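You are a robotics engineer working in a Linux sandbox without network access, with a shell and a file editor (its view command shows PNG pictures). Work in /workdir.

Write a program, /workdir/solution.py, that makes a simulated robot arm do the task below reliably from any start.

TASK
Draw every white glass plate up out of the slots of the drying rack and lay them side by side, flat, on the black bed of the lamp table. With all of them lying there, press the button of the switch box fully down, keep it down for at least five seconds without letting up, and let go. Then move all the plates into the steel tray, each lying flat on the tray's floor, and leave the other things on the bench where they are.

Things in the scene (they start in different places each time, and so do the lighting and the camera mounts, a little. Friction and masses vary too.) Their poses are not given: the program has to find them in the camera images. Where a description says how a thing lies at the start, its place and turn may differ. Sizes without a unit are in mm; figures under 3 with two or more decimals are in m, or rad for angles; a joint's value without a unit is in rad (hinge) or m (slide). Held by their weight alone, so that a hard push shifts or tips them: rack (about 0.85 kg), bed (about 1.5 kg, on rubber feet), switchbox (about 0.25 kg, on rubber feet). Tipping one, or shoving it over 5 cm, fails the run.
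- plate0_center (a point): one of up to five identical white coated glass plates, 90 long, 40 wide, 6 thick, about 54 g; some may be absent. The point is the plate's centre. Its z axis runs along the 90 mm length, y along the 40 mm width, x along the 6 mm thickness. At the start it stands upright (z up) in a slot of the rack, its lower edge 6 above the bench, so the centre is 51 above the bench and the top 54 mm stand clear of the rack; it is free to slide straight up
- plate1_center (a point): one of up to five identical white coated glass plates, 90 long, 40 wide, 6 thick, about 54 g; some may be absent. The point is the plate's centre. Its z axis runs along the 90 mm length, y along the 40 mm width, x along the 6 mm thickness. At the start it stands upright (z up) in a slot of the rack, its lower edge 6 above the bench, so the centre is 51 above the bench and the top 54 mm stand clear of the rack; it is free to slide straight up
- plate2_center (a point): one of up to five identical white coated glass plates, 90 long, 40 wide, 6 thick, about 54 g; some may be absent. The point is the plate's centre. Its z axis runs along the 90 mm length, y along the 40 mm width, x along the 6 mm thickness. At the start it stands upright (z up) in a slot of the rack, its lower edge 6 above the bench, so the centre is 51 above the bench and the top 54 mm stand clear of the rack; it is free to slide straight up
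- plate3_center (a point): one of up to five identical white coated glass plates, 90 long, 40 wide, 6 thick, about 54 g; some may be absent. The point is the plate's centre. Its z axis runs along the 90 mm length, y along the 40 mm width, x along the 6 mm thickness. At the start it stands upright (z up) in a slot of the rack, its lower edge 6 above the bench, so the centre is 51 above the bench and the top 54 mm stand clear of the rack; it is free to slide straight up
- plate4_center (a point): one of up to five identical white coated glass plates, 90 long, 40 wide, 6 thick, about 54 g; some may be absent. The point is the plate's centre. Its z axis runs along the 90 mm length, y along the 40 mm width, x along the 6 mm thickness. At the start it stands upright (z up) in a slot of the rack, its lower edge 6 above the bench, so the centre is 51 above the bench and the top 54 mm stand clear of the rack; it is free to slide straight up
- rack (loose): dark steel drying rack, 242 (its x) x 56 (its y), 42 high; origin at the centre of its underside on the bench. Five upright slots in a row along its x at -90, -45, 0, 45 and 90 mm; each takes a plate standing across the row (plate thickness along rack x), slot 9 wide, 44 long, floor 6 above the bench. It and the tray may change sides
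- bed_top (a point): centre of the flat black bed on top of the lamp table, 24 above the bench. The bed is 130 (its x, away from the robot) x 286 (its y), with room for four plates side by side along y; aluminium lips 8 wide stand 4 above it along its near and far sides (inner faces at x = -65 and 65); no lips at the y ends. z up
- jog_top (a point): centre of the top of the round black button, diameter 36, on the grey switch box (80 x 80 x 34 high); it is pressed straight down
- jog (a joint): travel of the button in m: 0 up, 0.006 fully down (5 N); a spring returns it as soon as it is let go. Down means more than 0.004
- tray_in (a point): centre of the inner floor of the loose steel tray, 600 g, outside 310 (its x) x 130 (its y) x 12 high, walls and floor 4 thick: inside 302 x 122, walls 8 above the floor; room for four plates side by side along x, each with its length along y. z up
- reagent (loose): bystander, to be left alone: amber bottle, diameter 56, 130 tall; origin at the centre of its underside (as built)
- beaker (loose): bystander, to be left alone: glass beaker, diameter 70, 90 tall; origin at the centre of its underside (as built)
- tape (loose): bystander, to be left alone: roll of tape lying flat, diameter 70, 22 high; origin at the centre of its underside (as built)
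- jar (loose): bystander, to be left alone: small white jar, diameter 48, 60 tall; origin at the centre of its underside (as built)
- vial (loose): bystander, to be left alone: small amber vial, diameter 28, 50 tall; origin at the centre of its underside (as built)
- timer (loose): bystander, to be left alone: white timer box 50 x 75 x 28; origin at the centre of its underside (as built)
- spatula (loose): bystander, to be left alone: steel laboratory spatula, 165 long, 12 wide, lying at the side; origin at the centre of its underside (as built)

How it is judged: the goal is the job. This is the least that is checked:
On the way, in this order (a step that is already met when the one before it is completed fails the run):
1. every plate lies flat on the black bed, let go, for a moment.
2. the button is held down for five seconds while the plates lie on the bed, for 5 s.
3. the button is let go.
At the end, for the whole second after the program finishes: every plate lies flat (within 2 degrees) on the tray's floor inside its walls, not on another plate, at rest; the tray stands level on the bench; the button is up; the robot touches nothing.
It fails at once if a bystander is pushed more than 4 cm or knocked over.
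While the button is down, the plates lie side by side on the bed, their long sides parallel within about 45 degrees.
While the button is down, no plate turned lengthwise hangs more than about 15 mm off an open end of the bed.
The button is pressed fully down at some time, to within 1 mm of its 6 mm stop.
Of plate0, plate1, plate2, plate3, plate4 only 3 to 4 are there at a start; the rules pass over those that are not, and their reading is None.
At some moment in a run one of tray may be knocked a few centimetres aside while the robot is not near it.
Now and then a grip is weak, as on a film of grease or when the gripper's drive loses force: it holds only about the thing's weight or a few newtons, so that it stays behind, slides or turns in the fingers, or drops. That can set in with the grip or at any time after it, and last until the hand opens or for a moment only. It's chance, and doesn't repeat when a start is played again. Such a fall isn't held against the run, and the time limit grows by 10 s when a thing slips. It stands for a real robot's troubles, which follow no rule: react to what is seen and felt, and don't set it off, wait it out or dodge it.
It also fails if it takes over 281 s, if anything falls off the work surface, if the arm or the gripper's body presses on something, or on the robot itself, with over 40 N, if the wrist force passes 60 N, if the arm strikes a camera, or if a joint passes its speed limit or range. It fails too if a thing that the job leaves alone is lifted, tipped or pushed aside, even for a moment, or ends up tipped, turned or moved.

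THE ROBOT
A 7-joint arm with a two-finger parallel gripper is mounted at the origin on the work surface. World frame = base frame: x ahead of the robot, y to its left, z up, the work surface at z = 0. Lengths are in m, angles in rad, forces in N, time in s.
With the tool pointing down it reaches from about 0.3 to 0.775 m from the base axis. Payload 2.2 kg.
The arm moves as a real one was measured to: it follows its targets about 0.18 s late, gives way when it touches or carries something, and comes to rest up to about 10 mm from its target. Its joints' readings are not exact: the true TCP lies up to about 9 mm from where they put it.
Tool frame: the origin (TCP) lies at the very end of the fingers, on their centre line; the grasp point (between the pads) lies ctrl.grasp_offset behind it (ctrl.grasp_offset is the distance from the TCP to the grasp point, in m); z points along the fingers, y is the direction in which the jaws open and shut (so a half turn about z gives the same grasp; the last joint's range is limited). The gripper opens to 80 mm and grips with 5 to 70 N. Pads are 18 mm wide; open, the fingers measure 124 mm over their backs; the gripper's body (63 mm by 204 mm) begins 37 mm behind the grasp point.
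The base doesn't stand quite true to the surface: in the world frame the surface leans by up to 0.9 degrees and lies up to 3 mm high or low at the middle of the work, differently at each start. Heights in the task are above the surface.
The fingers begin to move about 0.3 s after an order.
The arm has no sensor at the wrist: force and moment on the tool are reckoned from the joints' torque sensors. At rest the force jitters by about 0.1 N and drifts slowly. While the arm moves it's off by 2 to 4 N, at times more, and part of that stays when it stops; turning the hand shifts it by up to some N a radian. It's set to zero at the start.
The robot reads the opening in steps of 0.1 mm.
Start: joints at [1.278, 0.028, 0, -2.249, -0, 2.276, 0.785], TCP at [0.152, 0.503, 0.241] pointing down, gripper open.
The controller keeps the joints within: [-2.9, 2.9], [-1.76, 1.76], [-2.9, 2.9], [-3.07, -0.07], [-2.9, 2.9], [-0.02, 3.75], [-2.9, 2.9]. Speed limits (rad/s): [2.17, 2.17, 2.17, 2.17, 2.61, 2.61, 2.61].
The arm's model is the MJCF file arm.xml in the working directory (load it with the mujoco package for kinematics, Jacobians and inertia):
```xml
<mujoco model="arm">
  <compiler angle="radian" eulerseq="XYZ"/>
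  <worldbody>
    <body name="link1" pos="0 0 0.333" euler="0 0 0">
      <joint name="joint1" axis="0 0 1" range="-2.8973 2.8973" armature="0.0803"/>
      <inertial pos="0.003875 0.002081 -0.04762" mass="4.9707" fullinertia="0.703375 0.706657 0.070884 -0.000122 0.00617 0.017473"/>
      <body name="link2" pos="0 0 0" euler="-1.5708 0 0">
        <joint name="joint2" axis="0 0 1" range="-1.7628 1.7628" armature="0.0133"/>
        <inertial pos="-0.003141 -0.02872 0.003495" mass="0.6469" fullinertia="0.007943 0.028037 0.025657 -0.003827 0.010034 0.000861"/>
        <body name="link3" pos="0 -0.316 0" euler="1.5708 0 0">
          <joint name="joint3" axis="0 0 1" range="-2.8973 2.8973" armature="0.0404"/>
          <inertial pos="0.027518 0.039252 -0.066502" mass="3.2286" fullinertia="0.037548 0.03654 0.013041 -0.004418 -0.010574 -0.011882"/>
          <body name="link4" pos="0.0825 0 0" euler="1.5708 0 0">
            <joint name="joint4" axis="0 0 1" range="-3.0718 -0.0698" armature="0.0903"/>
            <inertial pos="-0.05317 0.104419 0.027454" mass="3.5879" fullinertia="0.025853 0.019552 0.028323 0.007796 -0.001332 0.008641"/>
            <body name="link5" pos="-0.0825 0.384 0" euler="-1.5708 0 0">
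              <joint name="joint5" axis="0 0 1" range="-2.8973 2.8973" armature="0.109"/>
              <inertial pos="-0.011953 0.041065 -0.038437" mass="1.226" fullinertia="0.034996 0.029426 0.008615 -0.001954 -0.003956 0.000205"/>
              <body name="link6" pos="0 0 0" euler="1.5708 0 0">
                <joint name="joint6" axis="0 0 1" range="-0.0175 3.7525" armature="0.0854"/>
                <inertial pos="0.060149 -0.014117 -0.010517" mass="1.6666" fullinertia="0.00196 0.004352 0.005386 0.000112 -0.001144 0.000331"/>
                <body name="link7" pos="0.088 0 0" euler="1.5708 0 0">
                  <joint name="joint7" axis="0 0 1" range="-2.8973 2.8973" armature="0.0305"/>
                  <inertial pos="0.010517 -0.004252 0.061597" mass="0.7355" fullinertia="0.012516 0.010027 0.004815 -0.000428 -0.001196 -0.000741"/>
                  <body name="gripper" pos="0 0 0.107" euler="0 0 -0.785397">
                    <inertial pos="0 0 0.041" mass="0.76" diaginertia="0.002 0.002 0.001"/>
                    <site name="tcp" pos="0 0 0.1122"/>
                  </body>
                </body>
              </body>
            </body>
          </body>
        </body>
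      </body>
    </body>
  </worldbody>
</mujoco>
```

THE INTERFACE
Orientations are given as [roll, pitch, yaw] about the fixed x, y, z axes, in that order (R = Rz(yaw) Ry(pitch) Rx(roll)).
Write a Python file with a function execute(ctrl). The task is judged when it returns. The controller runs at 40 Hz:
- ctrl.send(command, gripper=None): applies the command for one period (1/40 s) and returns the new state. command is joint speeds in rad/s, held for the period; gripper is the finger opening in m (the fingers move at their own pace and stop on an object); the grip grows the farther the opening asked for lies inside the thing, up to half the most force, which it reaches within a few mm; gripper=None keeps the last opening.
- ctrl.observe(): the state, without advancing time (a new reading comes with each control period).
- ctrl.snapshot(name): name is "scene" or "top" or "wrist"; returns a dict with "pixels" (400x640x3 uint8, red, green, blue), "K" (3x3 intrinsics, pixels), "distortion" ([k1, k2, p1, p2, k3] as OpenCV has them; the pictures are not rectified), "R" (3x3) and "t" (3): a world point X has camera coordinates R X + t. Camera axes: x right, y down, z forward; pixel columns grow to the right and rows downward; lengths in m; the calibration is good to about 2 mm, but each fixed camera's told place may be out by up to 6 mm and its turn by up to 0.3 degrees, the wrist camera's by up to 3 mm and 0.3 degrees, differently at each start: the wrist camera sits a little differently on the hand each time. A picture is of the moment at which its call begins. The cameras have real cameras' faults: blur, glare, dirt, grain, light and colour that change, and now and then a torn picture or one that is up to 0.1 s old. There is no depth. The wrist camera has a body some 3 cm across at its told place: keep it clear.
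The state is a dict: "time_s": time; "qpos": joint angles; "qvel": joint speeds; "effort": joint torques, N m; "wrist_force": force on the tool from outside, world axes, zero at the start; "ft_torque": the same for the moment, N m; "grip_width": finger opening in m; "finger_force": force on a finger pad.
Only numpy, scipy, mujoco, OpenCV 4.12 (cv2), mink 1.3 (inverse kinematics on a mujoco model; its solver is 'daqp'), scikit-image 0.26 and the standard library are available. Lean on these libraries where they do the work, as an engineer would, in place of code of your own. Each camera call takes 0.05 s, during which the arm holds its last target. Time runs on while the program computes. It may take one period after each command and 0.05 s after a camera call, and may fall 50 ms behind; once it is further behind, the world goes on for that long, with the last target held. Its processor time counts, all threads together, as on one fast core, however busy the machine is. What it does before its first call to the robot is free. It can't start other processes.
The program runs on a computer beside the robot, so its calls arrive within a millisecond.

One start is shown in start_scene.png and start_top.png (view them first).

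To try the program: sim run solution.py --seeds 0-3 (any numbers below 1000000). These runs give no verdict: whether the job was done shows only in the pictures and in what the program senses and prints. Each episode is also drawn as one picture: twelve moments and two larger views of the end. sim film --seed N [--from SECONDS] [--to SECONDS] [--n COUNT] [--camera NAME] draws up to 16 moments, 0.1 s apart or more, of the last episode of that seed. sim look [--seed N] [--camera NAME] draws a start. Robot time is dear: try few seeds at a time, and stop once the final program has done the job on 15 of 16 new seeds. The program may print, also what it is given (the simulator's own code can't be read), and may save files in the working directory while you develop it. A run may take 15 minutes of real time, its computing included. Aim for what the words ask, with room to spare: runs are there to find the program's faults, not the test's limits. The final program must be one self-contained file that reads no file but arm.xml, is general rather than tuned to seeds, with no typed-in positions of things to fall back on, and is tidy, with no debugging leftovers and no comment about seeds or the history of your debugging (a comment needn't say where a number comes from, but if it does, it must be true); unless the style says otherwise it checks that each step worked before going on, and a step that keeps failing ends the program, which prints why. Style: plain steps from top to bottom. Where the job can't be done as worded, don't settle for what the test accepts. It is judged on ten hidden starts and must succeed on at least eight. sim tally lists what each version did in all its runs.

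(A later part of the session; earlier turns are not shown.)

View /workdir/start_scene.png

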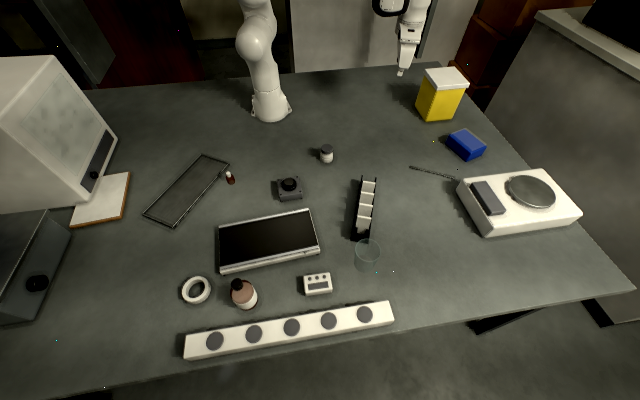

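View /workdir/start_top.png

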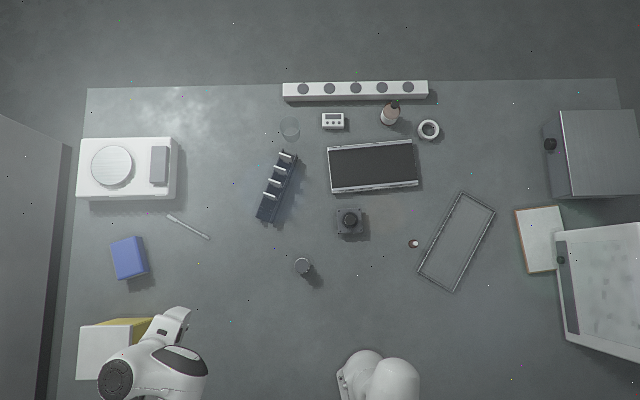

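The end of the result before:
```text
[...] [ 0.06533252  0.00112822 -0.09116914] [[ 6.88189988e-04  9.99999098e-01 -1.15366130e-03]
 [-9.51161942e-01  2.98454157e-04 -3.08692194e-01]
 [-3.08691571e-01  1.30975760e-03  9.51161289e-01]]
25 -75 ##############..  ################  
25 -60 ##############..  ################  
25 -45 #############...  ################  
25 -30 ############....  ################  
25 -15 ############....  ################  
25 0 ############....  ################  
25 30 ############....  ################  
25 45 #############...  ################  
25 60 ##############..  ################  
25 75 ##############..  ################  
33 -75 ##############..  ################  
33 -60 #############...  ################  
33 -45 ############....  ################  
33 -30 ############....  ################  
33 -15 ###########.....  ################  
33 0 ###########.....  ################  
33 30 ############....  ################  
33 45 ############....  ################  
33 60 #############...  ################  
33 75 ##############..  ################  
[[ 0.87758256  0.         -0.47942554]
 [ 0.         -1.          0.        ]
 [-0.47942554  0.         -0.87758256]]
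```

```bash
cd /workdir; mkdir -p src; cat > src/vis.py <<'E'
class View:
    """A picture with its calibration."""

    def __init__(self, shots):
        last = shots[-1]
        frames = [s["pixels"] for s in shots]
        if len(frames) == 3:                       # the median drops a torn frame
            a, b, c = frames
            frames = [np.maximum(np.minimum(a, b), np.minimum(np.maximum(a, b), c))]
        self.rgb = cv2.medianBlur(frames[-1], 3)
        self.grey = cv2.cvtColor(frames[-1], cv2.COLOR_RGB2GRAY).astype(np.float32)
        self.K, self.dist = np.array(last["K"]), np.array(last["distortion"])
        self.R, self.t = np.array(last["R"]), np.array(last["t"])

    @property
    def eye(self):
        return -self.R.T @ self.t

    def project(self, points):
        """World points (..., 3) to pixels (..., 2); cv2.projectPoints is too slow for whole maps."""
        c = points @ self.R.T + self.t
        depth = np.maximum(c[..., 2], 1e-3)
        x, y = np.clip(c[..., 0] / depth, -1.4, 1.4), np.clip(c[..., 1] / depth, -1.4, 1.4)
        k1, k2, p1, p2, k3 = self.dist
        r2 = x * x + y * y
        f = 1 + r2 * (k1 + r2 * (k2 + r2 * k3))
        u = x * f + 2 * p1 * x * y + p2 * (r2 + 2 * x * x)
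        v = y * f + 2 * p2 * x * y + p1 * (r2 + 2 * y * y)
        return np.stack([self.K[0, 0] * u + self.K[0, 2], self.K[1, 1] * v + self.K[1, 2]], -1)

    def sample(self, pixels, image=None):
        return cv2.remap(self.grey if image is None else image, pixels.astype(np.float32), None,
                         cv2.INTER_LINEAR, borderMode=cv2.BORDER_REPLICATE)

    def plan(self, xs, ys, z, image=None):
        """The picture laid on the level plane at height z: rows run along xs, columns along ys."""
        x, y = np.meshgrid(xs, ys, indexing="ij")
        return self.sample(self.project(np.stack([x, y, np.full_like(x, z)], -1)), image)
E
cat > t1.py <<'E'
import numpy as np,cv2,pickle
exec(open('src/vis.py').read())
xs=np.arange(.2,.95,.003); ys=np.arange(-.7,.7,.003)
rows=[]
for s in (2,4,6,11,16,30):
    d=pickle.load(open(f'data/f{s}.pkl','rb'))
    r=[]
    for c in ('top','scene'):
        v=View(d[c][:3]); im=np.mean([x['pixels'] for x in d[c]],0).astype(np.uint8)
        r.append(v.plan(xs,ys,.01,im)[::-1,::-1,::-1])
    rows.append(np.hstack(r))
cv2.imwrite('m.png',cv2.resize(np.vstack([np.hstack(rows[i:i+2]) for i in (0,2,4)]),None,fx=1.05,fy=1.05))
E
python3 t1.py
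```

View /workdir/m.png

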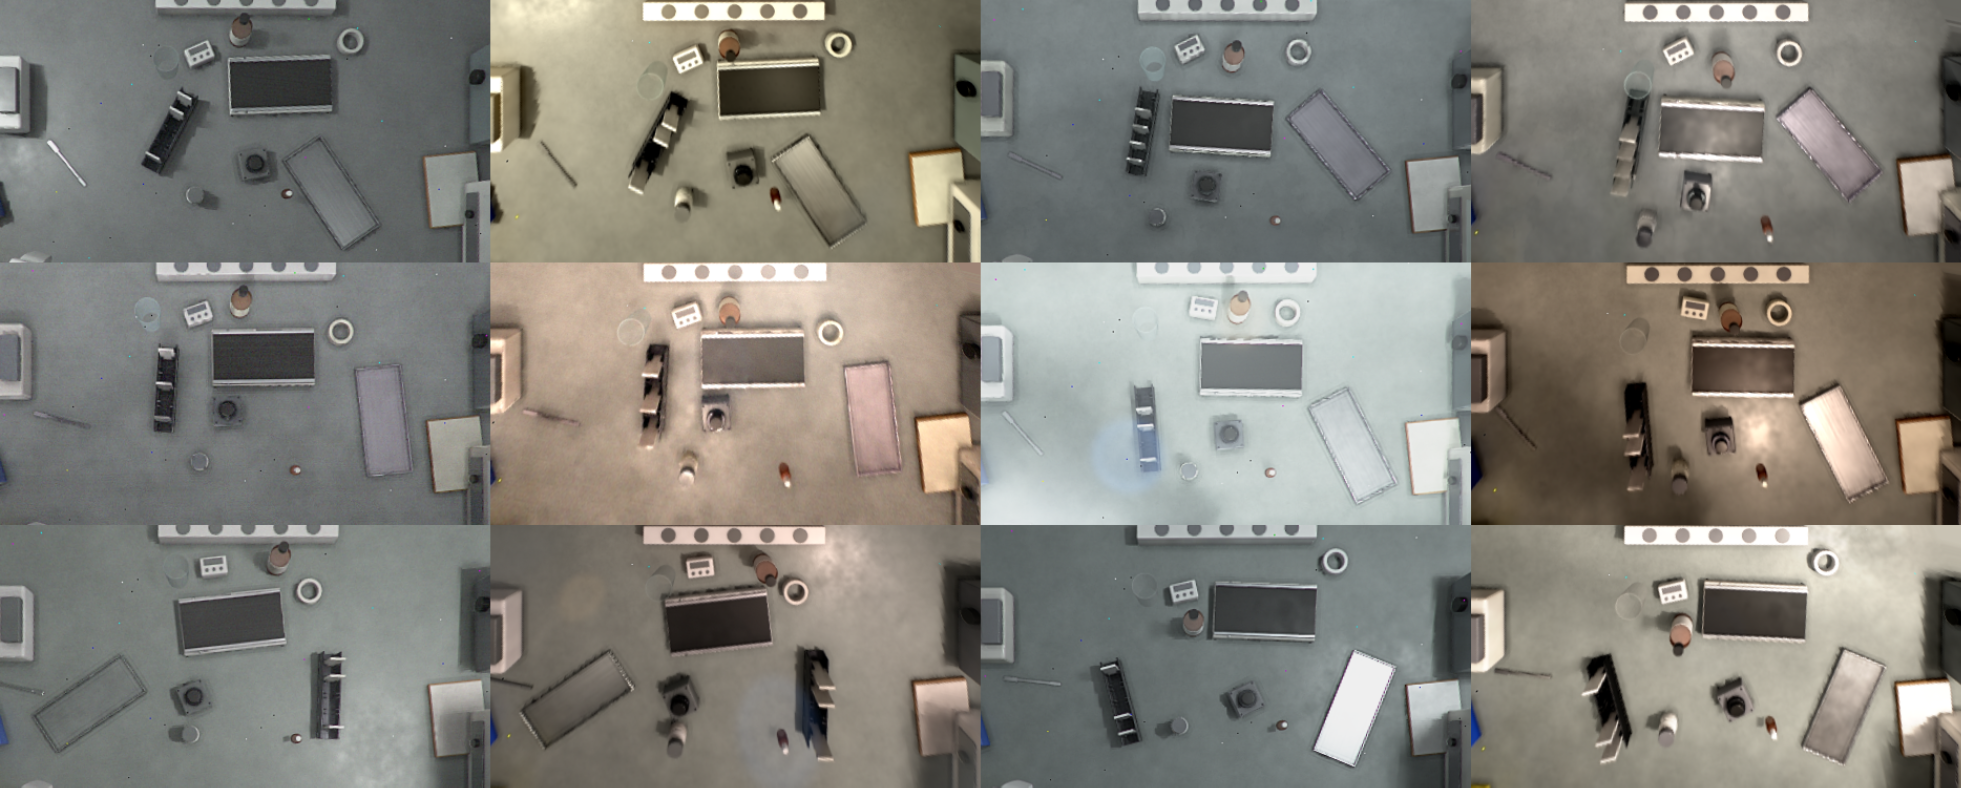

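```bash
cd /workdir; cat > src/head.py <<'E'
from collections import namedtuple
import cv2
import mink
import mujoco
import numpy as np
from scipy.optimize import least_squares
from scipy.spatial.transform import Rotation, Slerp

cv2.setNumThreads(1)

# Sizes, in metres.
PLATE_LENGTH, PLATE_WIDTH, PLATE_THICK = 0.090, 0.040, 0.006
PLATE_TOP = 0.096                                  # above the bench, standing in the rack
RACK_SIZE = (0.242, 0.056, 0.042)
RACK_SLOTS = (-0.090, -0.045, 0.0, 0.045, 0.090)
BED_SIZE = (0.130, 0.286, 0.024)
LIP_WIDTH, LIP_HEIGHT = 0.008, 0.004
TRAY_SIZE = (0.310, 0.130, 0.012)
TRAY_WALL = 0.004
BOX_SIZE = (0.080, 0.080, 0.034)
BUTTON_RADIUS = 0.018
UP = np.array([0.0, 0.0, 1.0])


class Failure(Exception):
    """A step that could not be done."""


def rot(axis, angle):
    return Rotation.from_euler(axis, angle).as_matrix()


class Pose(namedtuple("Pose", "p R")):
    """A rigid frame: origin p and axes R."""

    def at(self, *local):
        return self.p + self.R @ np.array(local)

    def apply(self, points):
        return points @ self.R.T + self.p

    def local(self, points):
        return (points - self.p) @ self.R

    def shifted(self, step):
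        return Pose(self.p + step, self.R)

    def __matmul__(self, other):
        return Pose(self.apply(other.p), self.R @ other.R)

    def inverse(self):
        return Pose(-self.R.T @ self.p, self.R.T)

    @property
    def yaw(self):
        return np.arctan2(self.R[1, 0], self.R[0, 0])


def level(x, y, z, yaw):
    return Pose(np.array([x, y, z]), rot("z", yaw))
E
cat > src/coarse.py <<'E'
CELL = 0.003
MAP_X, MAP_Y = np.arange(0.15, 0.90, CELL), np.arange(-0.72, 0.72, CELL)   # the bench within reach


def scan(plan, yaws, score, allowed=None):
    """Find the place and turn on a bench map where score(mean, turned map) is highest.

    mean(image, x, y, length, width) is the mean over a box, given in the frame of the thing sought."""
    rows, cols = plan.shape

    def mean(image, x, y, length, width):
        box = cv2.blur(image, (max(1, round(width / CELL)) | 1, max(1, round(length / CELL)) | 1))
        return np.roll(box, (-round(x / CELL), -round(y / CELL)), (0, 1))

    if allowed is None:
        allowed = np.ones(plan.shape, np.uint8)
    best = (-np.inf, 0, 0, 0)
    for yaw in yaws:
        c, s = np.cos(yaw), np.sin(yaw)
        size = np.array([abs(c) * cols + abs(s) * rows, abs(s) * cols + abs(c) * rows]).astype(int)
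        turn = np.array([[c, s], [-s, c]])
        warp = np.c_[turn, np.array([cols, rows]) / 2 - turn @ size / 2]
        turned = cv2.warpAffine(plan, warp, size, flags=cv2.INTER_LINEAR | cv2.WARP_INVERSE_MAP,
                                borderMode=cv2.BORDER_REPLICATE)
        mask = cv2.warpAffine(allowed, warp, size, flags=cv2.INTER_NEAREST | cv2.WARP_INVERSE_MAP)
        _, value, _, spot = cv2.minMaxLoc(score(mean, turned), mask)
        col, row = warp @ [*spot, 1]
        best = max(best, (value, MAP_X[0] + row * CELL, MAP_Y[0] + col * CELL, yaw))
    return best


def away_from(*things):
    """Mask of the bench map outside the given (pose, length, width) rectangles."""
    x, y = np.meshgrid(MAP_X, MAP_Y, indexing="ij")
    grid = np.stack([x, y, 0 * x], -1)
    free = (np.hypot(x, y) > 0.25) & (np.hypot(x, y) < 0.80)
    for pose, length, width in things:
        local = np.abs(pose.local(grid))
        free &= (local[..., 0] > length / 2) | (local[..., 1] > width / 2)
    return free.astype(np.uint8)


def least(*maps):
    return np.minimum.reduce(maps)


def spot_bed(top):
    """A dark field between two bright lips."""
    depth, length, height = BED_SIZE

    def score(mean, image):
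        inside = np.maximum.reduce([mean(image, 0, y, depth - 0.015, 0.09) for y in (-0.095, 0, 0.095)])
        lips = least(*[mean(image, s * (depth + LIP_WIDTH) / 2, 0, LIP_WIDTH, length) for s in (-1, 1)])
        ends = sum(mean(image, 0, s * (length / 2 + 0.006), depth, 0.009)
                   - mean(image, 0, s * (length / 2 - 0.006), depth, 0.009) for s in (-1, 1))
        return lips - inside + 0.3 * ends

    _, x, y, yaw = scan(top.plan(MAP_X, MAP_Y, height), np.radians(np.arange(-40, 41, 2)), score, away_from())
    return level(x, y, height, yaw)


def spot_rack(top, allowed):
    """A dark bar with lighter bench all round it."""
    length, width, height = RACK_SIZE
    plan = cv2.morphologyEx(top.plan(MAP_X, MAP_Y, height / 2), cv2.MORPH_OPEN, np.ones((7, 7)))

    def score(mean, image):
        inside = mean(image, 0, 0, length, width)
        sides = least(*[mean(image, 0, s * (width / 2 + 0.02), length, 0.02) for s in (-1, 1)])
        ends = least(*[mean(image, s * (length / 2 + 0.015), 0, 0.02, width) for s in (-1, 1)])
        return 0.7 * sides + 0.3 * ends - inside

    _, x, y, yaw = scan(np.log(plan + 20), np.radians(np.arange(-90, 90, 3)), score, allowed)
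    return level(x, y, 0, yaw)


def spot_tray(top, allowed):
    """Four straight edges; the steel may look lighter or darker than the bench."""
    length, width, height = TRAY_SIZE

    def score(mean, image):
        dx = np.abs(cv2.blur(cv2.Sobel(image, cv2.CV_32F, 0, 1), (7, 1)))
        dy = np.abs(cv2.blur(cv2.Sobel(image, cv2.CV_32F, 1, 0), (1, 7)))
        across = (dx - dy) / (dx + dy + 30)
        sides = [-mean(across, 0, s * (width - TRAY_WALL) / 2, length, 0.009) for s in (-1, 1)]
        ends = [mean(across, s * (length - TRAY_WALL) / 2, 0, 0.009, width) for s in (-1, 1)]
        return (sum(sides) + 0.5 * sum(ends) + least(*sides, *ends)) / 4

    value, x, y, yaw = scan(top.plan(MAP_X, MAP_Y, height), np.radians(np.arange(-90, 90, 2)), score, allowed)
    return level(x, y, TRAY_WALL, yaw), value


def spot_button(top, allowed):
    """A black disc on a grey square."""
    def score(mean, image):
        ring = [mean(image, x, y, 0.012, 0.012) for x, y in ((0.03, 0), (-0.03, 0), (0, 0.03), (0, -0.03))]
        return least(*ring) - mean(image, 0, 0, 0.027, 0.027)

    height = BOX_SIZE[2] + 0.012
    plan = np.log(top.plan(MAP_X, MAP_Y, height) + 20)
    _, x, y, _ = scan(plan, [0.0], lambda mean, image: score(mean, image), allowed)
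    return level(x, y, height, 0)
E
cat > t2.py <<'E'
import pickle,time
for f in ('head','vis','coarse'): exec(open(f'src/{f}.py').read())
def rect(l,w,z=0): return np.array([[l/2,w/2,z],[-l/2,w/2,z],[-l/2,-w/2,z],[l/2,-w/2,z]])
ims=[];res={}
for s in range(34):
    d=pickle.load(open(f'data/f{s}.pkl','rb')); t=time.process_time()
    top=View(d['top'][:3])
    bed=spot_bed(top); rack=spot_rack(top,away_from((bed,.2,.34))); tray,v=spot_tray(top,away_from((bed,.24,.39),(rack,.34,.16)))
    btn=spot_button(top,away_from((bed,.2,.34),(rack,.3,.12),(tray,.36,.18)))
    res[s]=[(tuple(P)) for P in (bed,rack,tray,btn)]
    print(s,round(time.process_time()-t,2),round(v,2),*[(P.p[:2].round(2).tolist(),round(np.degrees(P.yaw))) for P in (bed,rack,tray,btn)])
    im=top.rgb[...,::-1].copy()
    for P,r in ((bed,rect(.13,.286)),(rack,rect(.242,.056,.042)),(tray,rect(.31,.13,.008)),(btn,rect(.036,.036))):
        cv2.polylines(im,[(top.project(P.apply(r))*16).astype(np.int32)],True,(0,255,0),1,cv2.LINE_AA,4)
    ims.append(im[100:310,170:550])
pickle.dump(res,open('coarse.pkl','wb'))
ims.append(ims[0]*0)
cv2.imwrite('m.png',np.vstack([np.hstack(ims[i:i+5]) for i in range(0,35,5)]))
E
python3 t2.py
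```

View /workdir/m.png

```text
0 1.06 0.47 ([0.68, -0.02], 0) ([0.15, 0.58], 3) ([0.58, -0.33], 0) ([0.15, 0.64], 0)
1 0.84 0.41 ([0.58, -0.09], 2) ([0.47, -0.34], 24) ([0.46, 0.23], -72) ([0.33, -0.62], 0)
2 0.77 0.49 ([0.71, -0.1], 2) ([0.56, 0.2], -33) ([0.39, -0.25], 34) ([0.34, -0.62], 0)
3 0.7 0.5 ([0.7, -0.03], -4) ([0.39, -0.39], -6) ([0.46, 0.32], 32) ([0.15, 0.63], 0)
4 0.64 0.42 ([0.59, 0.01], -4) ([0.56, 0.24], -9) ([0.54, -0.32], 40) ([0.32, -0.63], 0)
5 0.61 0.53 ([0.68, 0.01], -4) ([0.51, -0.35], 0) ([0.5, 0.4], 66) ([0.72, -0.19], 0)
6 0.61 0.44 ([0.68, -0.05], 0) ([0.58, 0.22], -3) ([0.49, -0.39], 6) ([0.74, -0.26], 0)
7 0.62 0.49 ([0.64, -0.0], 2) ([0.41, -0.4], 6) ([0.49, 0.28], 14) ([0.76, -0.19], 0)
8 0.64 0.56 ([0.64, -0.08], 0) ([0.45, 0.42], 36) ([0.6, -0.34], -24) ([0.76, -0.19], 0)
9 0.62 0.48 ([0.66, -0.02], -4) ([0.54, -0.31], 0) ([0.52, 0.39], 78) ([0.34, -0.63], 0)
10 0.63 0.49 ([0.71, -0.02], -4) ([0.48, 0.24], -18) ([0.48, -0.24], -86) ([0.33, -0.62], 0)
11 0.63 0.5 ([0.65, -0.07], 0) ([0.47, 0.22], 6) ([0.43, -0.36], 26) ([0.32, -0.63], 0)
12 0.61 0.53 ([0.68, 0.06], 4) ([0.54, -0.23], 6) ([0.55, 0.45], 18) ([0.73, -0.23], 0)
13 0.62 0.59 ([0.65, 0.12], -6) ([0.47, -0.21], 21) ([0.5, 0.41], 82) ([0.34, -0.62], 0)
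14 0.63 0.53 ([0.61, 0.02], 4) ([0.51, -0.34], -6) ([0.54, 0.37], -22) ([0.75, -0.18], 0)
15 0.66 0.62 ([0.65, -0.01], -2) ([0.59, 0.24], -21) ([0.46, -0.32], -6) ([0.15, 0.64], 0)
16 0.6 0.46 ([0.67, 0.04], 6) ([0.46, -0.23], -3) ([0.44, 0.43], -56) ([0.75, -0.18], 0)
17 0.63 0.47 ([0.62, -0.1], 2) ([0.48, 0.2], -9) ([0.38, -0.32], -22) ([0.32, -0.61], 0)
18 0.67 0.48 ([0.63, -0.04], -4) ([0.47, -0.43], -6) ([0.45, 0.46], 58) ([0.15, 0.64], 0)
19 0.64 0.42 ([0.63, 0.02], 2) ([0.5, -0.31], -6) ([0.38, 0.47], 12) ([0.78, -0.17], 0)
20 0.63 0.42 ([0.61, 0.04], 2) ([0.45, -0.36], 12) ([0.59, 0.39], 38) ([0.15, 0.61], 0)
21 0.62 0.43 ([0.7, 0.06], -2) ([0.42, 0.39], -6) ([0.4, -0.19], -24) ([0.77, -0.22], 0)
22 0.66 0.48 ([0.67, -0.02], 6) ([0.46, -0.39], -12) ([0.45, 0.29], -26) ([0.74, -0.25], 0)
23 0.63 0.49 ([0.64, 0.11], 0) ([0.42, 0.39], -12) ([0.56, -0.24], 76) ([0.31, 0.69], 0)
24 0.62 0.57 ([0.65, 0.04], 4) ([0.56, -0.21], 30) ([0.47, 0.3], 18) ([0.71, -0.23], 0)
25 0.63 0.59 ([0.62, -0.1], -6) ([0.41, 0.38], 0) ([0.5, -0.39], -32) ([0.75, -0.24], 0)
26 0.66 0.4 ([0.69, 0.09], 2) ([0.51, 0.42], 30) ([0.49, -0.24], 42) ([0.74, -0.21], 0)
27 0.63 0.54 ([0.65, 0.05], -4) ([0.52, -0.27], 18) ([0.46, 0.25], 64) ([0.15, 0.56], 0)
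28 0.66 0.5 ([0.69, 0.02], -6) ([0.51, 0.33], -3) ([0.52, -0.3], -30) ([0.74, -0.23], 0)
29 0.69 0.5 ([0.68, -0.01], 8) ([0.42, 0.29], 0) ([0.53, -0.32], -28) ([0.72, -0.24], 0)
30 0.71 0.62 ([0.7, -0.11], -2) ([0.44, 0.31], 15) ([0.42, -0.37], -22) ([0.68, 0.09], 0)
31 0.66 0.43 ([0.7, -0.07], 0) ([0.47, -0.41], 6) ([0.53, 0.24], -28) ([0.16, 0.63], 0)
32 0.67 0.52 ([0.64, -0.01], 0) ([0.53, -0.31], 21) ([0.41, 0.4], 48) ([0.77, -0.21], 0)
33 0.65 0.48 ([0.66, -0.01], 0) ([0.44, -0.37], -24) ([0.39, 0.3], 10) ([0.76, -0.24], 0)
```

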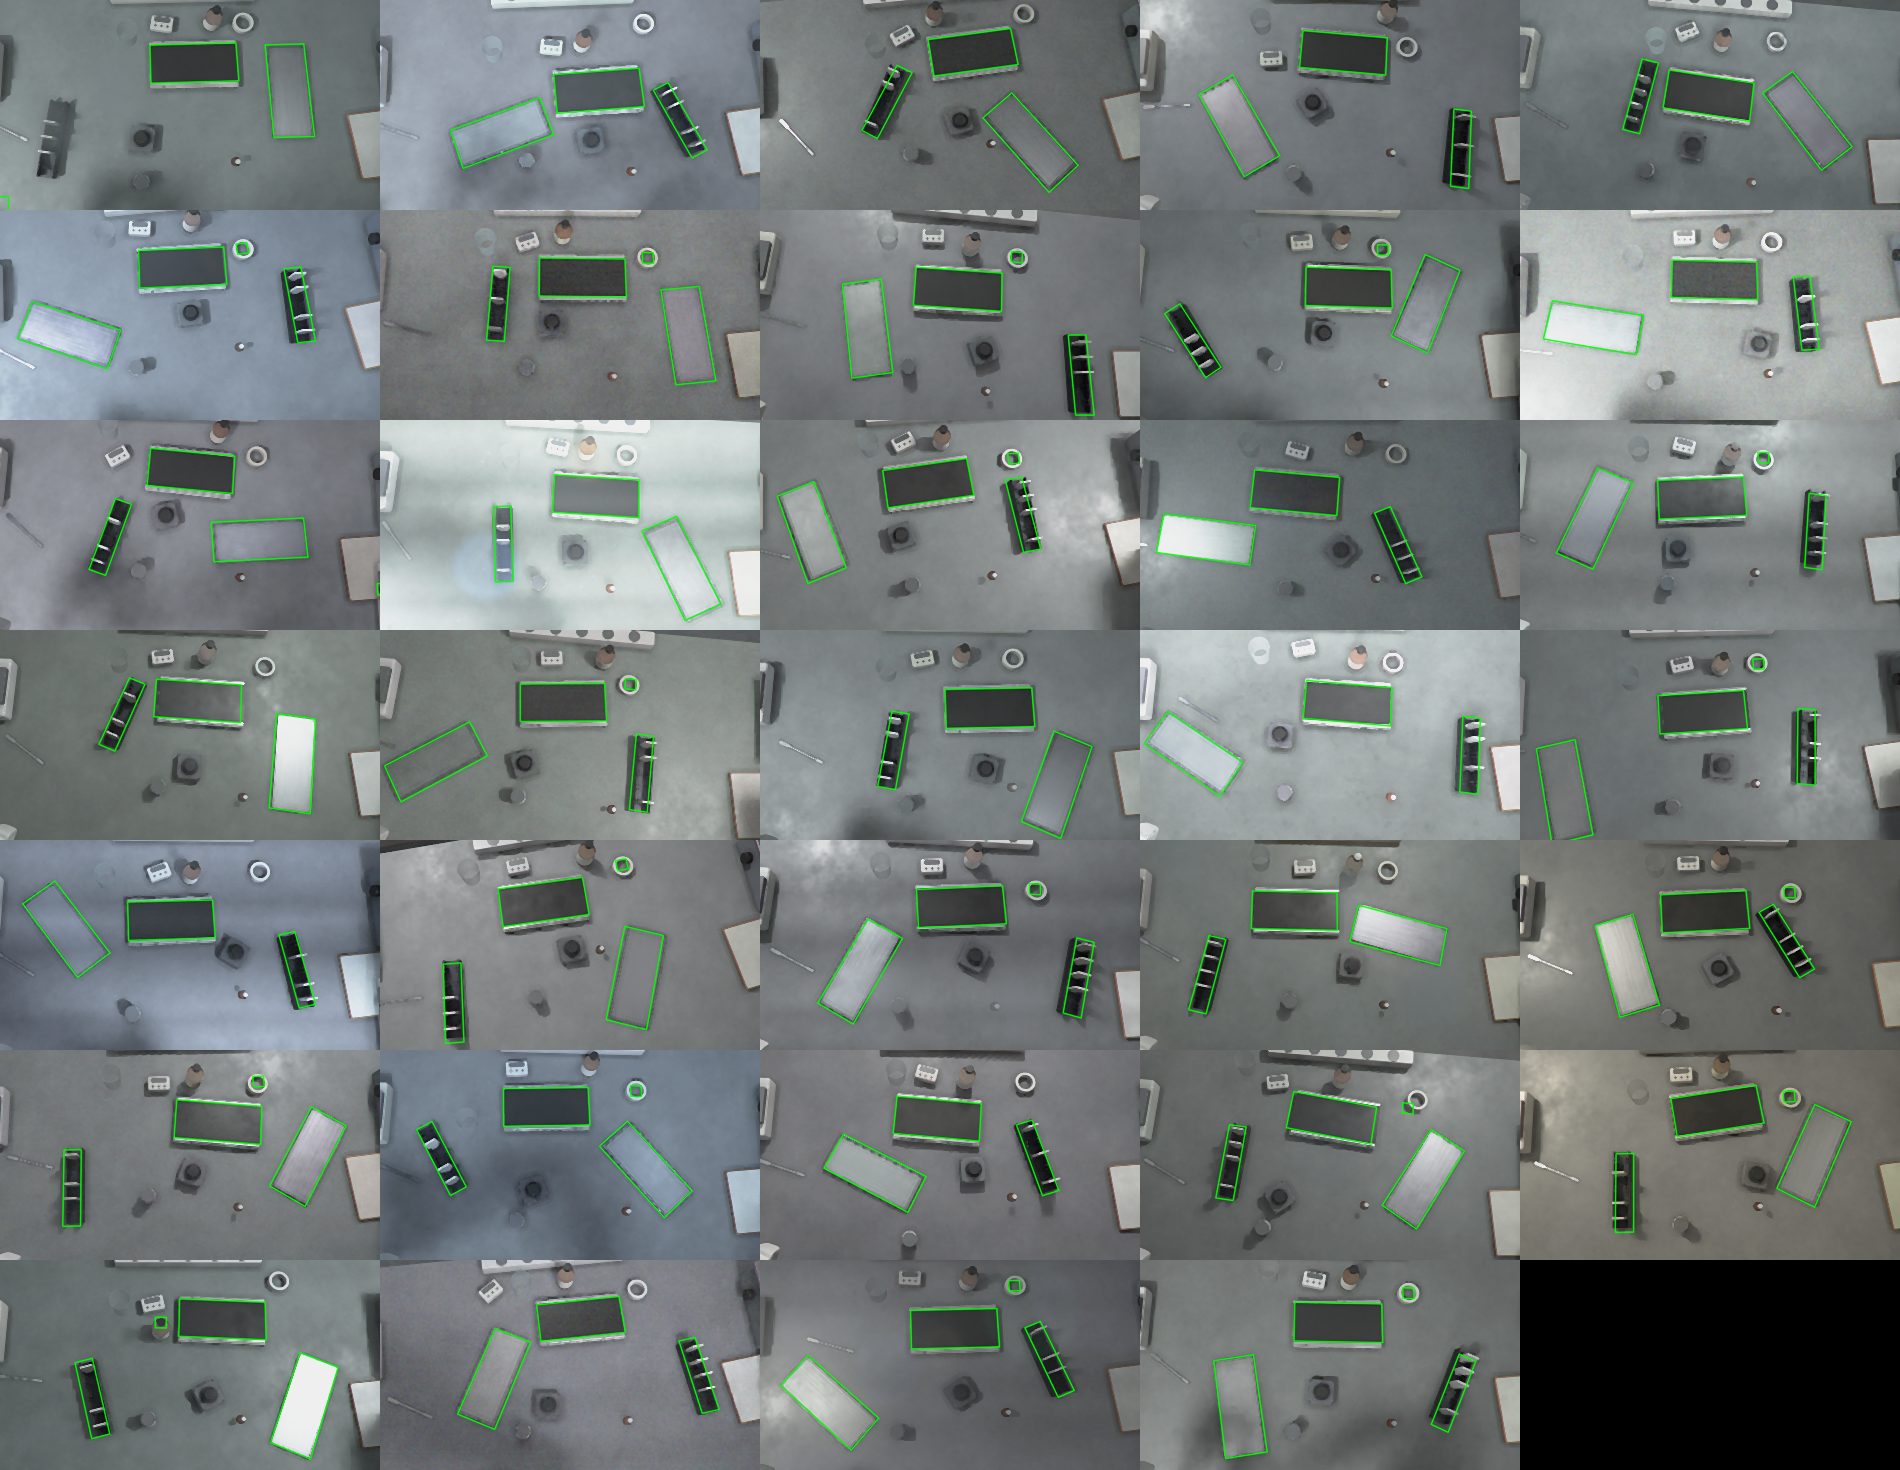

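```bash
cd /workdir; cat > src/kin.py <<'E'
class Kinematics:
    def __init__(self):
        self.model = mujoco.MjModel.from_xml_path("arm.xml")
        self.model.jnt_range[:] += [0.12, -0.12]
        self.data = mujoco.MjData(self.model)
        self.config = mink.Configuration(self.model)
        self.tool = mink.FrameTask("tcp", "site", position_cost=1.0, orientation_cost=0.3, lm_damping=0.05)
        self.limits = [mink.ConfigurationLimit(self.model)]

    def forward(self, q):
        self.data.qpos[:] = q
        mujoco.mj_kinematics(self.model, self.data)
        return Pose(self.data.site_xpos[0].copy(), self.data.site_xmat[0].reshape(3, 3).copy())

    def inverse(self, pose, seed, rounds=40):
        """Joint angles near the seed that put the tool at the pose, or None."""
        low, high = self.model.jnt_range.T
        self.config.update(np.clip(seed, low, high))
        self.tool.set_target(mink.SE3.from_rotation_and_translation(mink.SO3.from_matrix(pose.R), pose.p))
        for _ in range(rounds):
            step = mink.solve_ik(self.config, [self.tool], 1.0, "daqp", 1e-5, limits=self.limits)
            self.config.integrate_inplace(step, 1.0)
            if np.linalg.norm(self.tool.compute_error(self.config)) < 1e-4:
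                return self.config.q.copy()
        return None


def hand(azimuth, tilt=0.0):
    """Tool axes pointing down, camera towards the azimuth; a positive tilt leans the hand that way."""
    return rot("z", azimuth) @ np.diag([1.0, -1.0, -1.0]) @ rot("y", -tilt)
E
cat > ex1_body.py <<'E'
import pickle,time
def execute(ctrl):
    kin=Kinematics(); log=[]; shots={}
    bed,rack,tray,_=[Pose(*p) for p in pickle.load(open('/workdir/coarse.pkl','rb'))[4]]
    s=ctrl.observe(); tg=s['qpos'].copy()
    def step(q,g=None):
        nonlocal tg
        s=ctrl.send((q-tg)*40,g); tg=q.copy(); log.append((tg,s)); return s
    def go(P,T,name=None,g=None,wait=40):
        q0=tg.copy(); q1=kin.inverse(P,q0); n=int(T*40)
        for i in range(1,n+1):
            u=i/n; step(q0+(q1-q0)*(u**3*(10-15*u+6*u*u)),g)
        for i in range(wait): s=step(q1)
        if name: shots[name]=([ctrl.snapshot('wrist') for _ in range(3)],s,ctrl.snapshot('scene'))
    go(Pose(rack.at(-.01,0,.27),hand(rack.yaw)),2,'rack')
    go(Pose(rack.at(.03,0,.15),hand(rack.yaw)),1.5,'rack2',.06)
    go(Pose(rack.at(.045,0,.15),hand(rack.yaw,.55)),1.5,'rack3')
    go(Pose(rack.at(.045,0,.19),hand(rack.yaw,.55)),2)
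    go(Pose(rack.at(.045,0,.15),hand(rack.yaw,.55)),2)
    go(Pose(rack.at(.045,0.005,.15),hand(rack.yaw,.55)),1)
    go(Pose(bed.at(0,0,.2),hand(bed.yaw)),2,'bed',.04)
    go(Pose(bed.at(-.03,0,.07),hand(bed.yaw,-.85)),2,'bed2',.0)
    go(Pose(np.array([.43,.05,.17]),hand(0)),2,'btn',.08)
    go(Pose(tray.at(0,0,.22),hand(tray.yaw-np.pi/2)),2,'tray')
    pickle.dump((log,shots),open('/workdir/data/ex1.pkl','wb'))
E
cat src/head.py src/kin.py ex1_body.py > ex1.py; sim run ex1.py --seeds 4; python3 -c "
import pickle,cv2,numpy as np
log,sh=pickle.load(open('data/ex1.pkl','rb'))
a=[v[0][0]['pixels'][...,::-1] for v in sh.values()]+[sh['rack3'][2]['pixels'][...,::-1],sh['bed2'][2]['pixels'][...,::-1]]
cv2.imwrite('m.png',np.vstack([np.hstack(a[i:i+3]) for i in (0,3,6)]))
import matplotlib"
```

View /workdir/m.png

```text
seed 4: stopped at 19.80 s: the program stopped with an error, or used up its computing time (19.8 s)
  peaks (forces smoothed over 0.04 s; joint_speed as a share of its limit): {'wrist_N': 1.22, 'joint_speed': 0.38}
  printed:
    Traceback (most recent call last):
      File "/workdir/ex1.py", line 112, in execute
        go(Pose(bed.at(-.03,0,.07),hand(bed.yaw,-.85)),2,'bed2',.0)
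        ~~^^^^^^^^^^^^^^^^^^^^^^^^^^^^^^^^^^^^^^^^^^^^^^^^^^^^^^^^^
      File "/workdir/ex1.py", line 102, in go
        u=i/n; step(q0+(q1-q0)*(u**3*(10-15*u+6*u*u)),g)
                        ~~^~~
    TypeError: unsupported operand type(s) for -: 'NoneType' and 'float'
seed 4 drawn, picture: /workdir/pics/film_37_4.png
1 run
Traceback (most recent call last):
  File "<string>", line 3, in <module>
    log,sh=pickle.load(open('data/ex1.pkl','rb'))
                       ~~~~^^^^^^^^^^^^^^^^^^^^^
FileNotFoundError: [Errno 2] No such file or directory: 'data/ex1.pkl'
```

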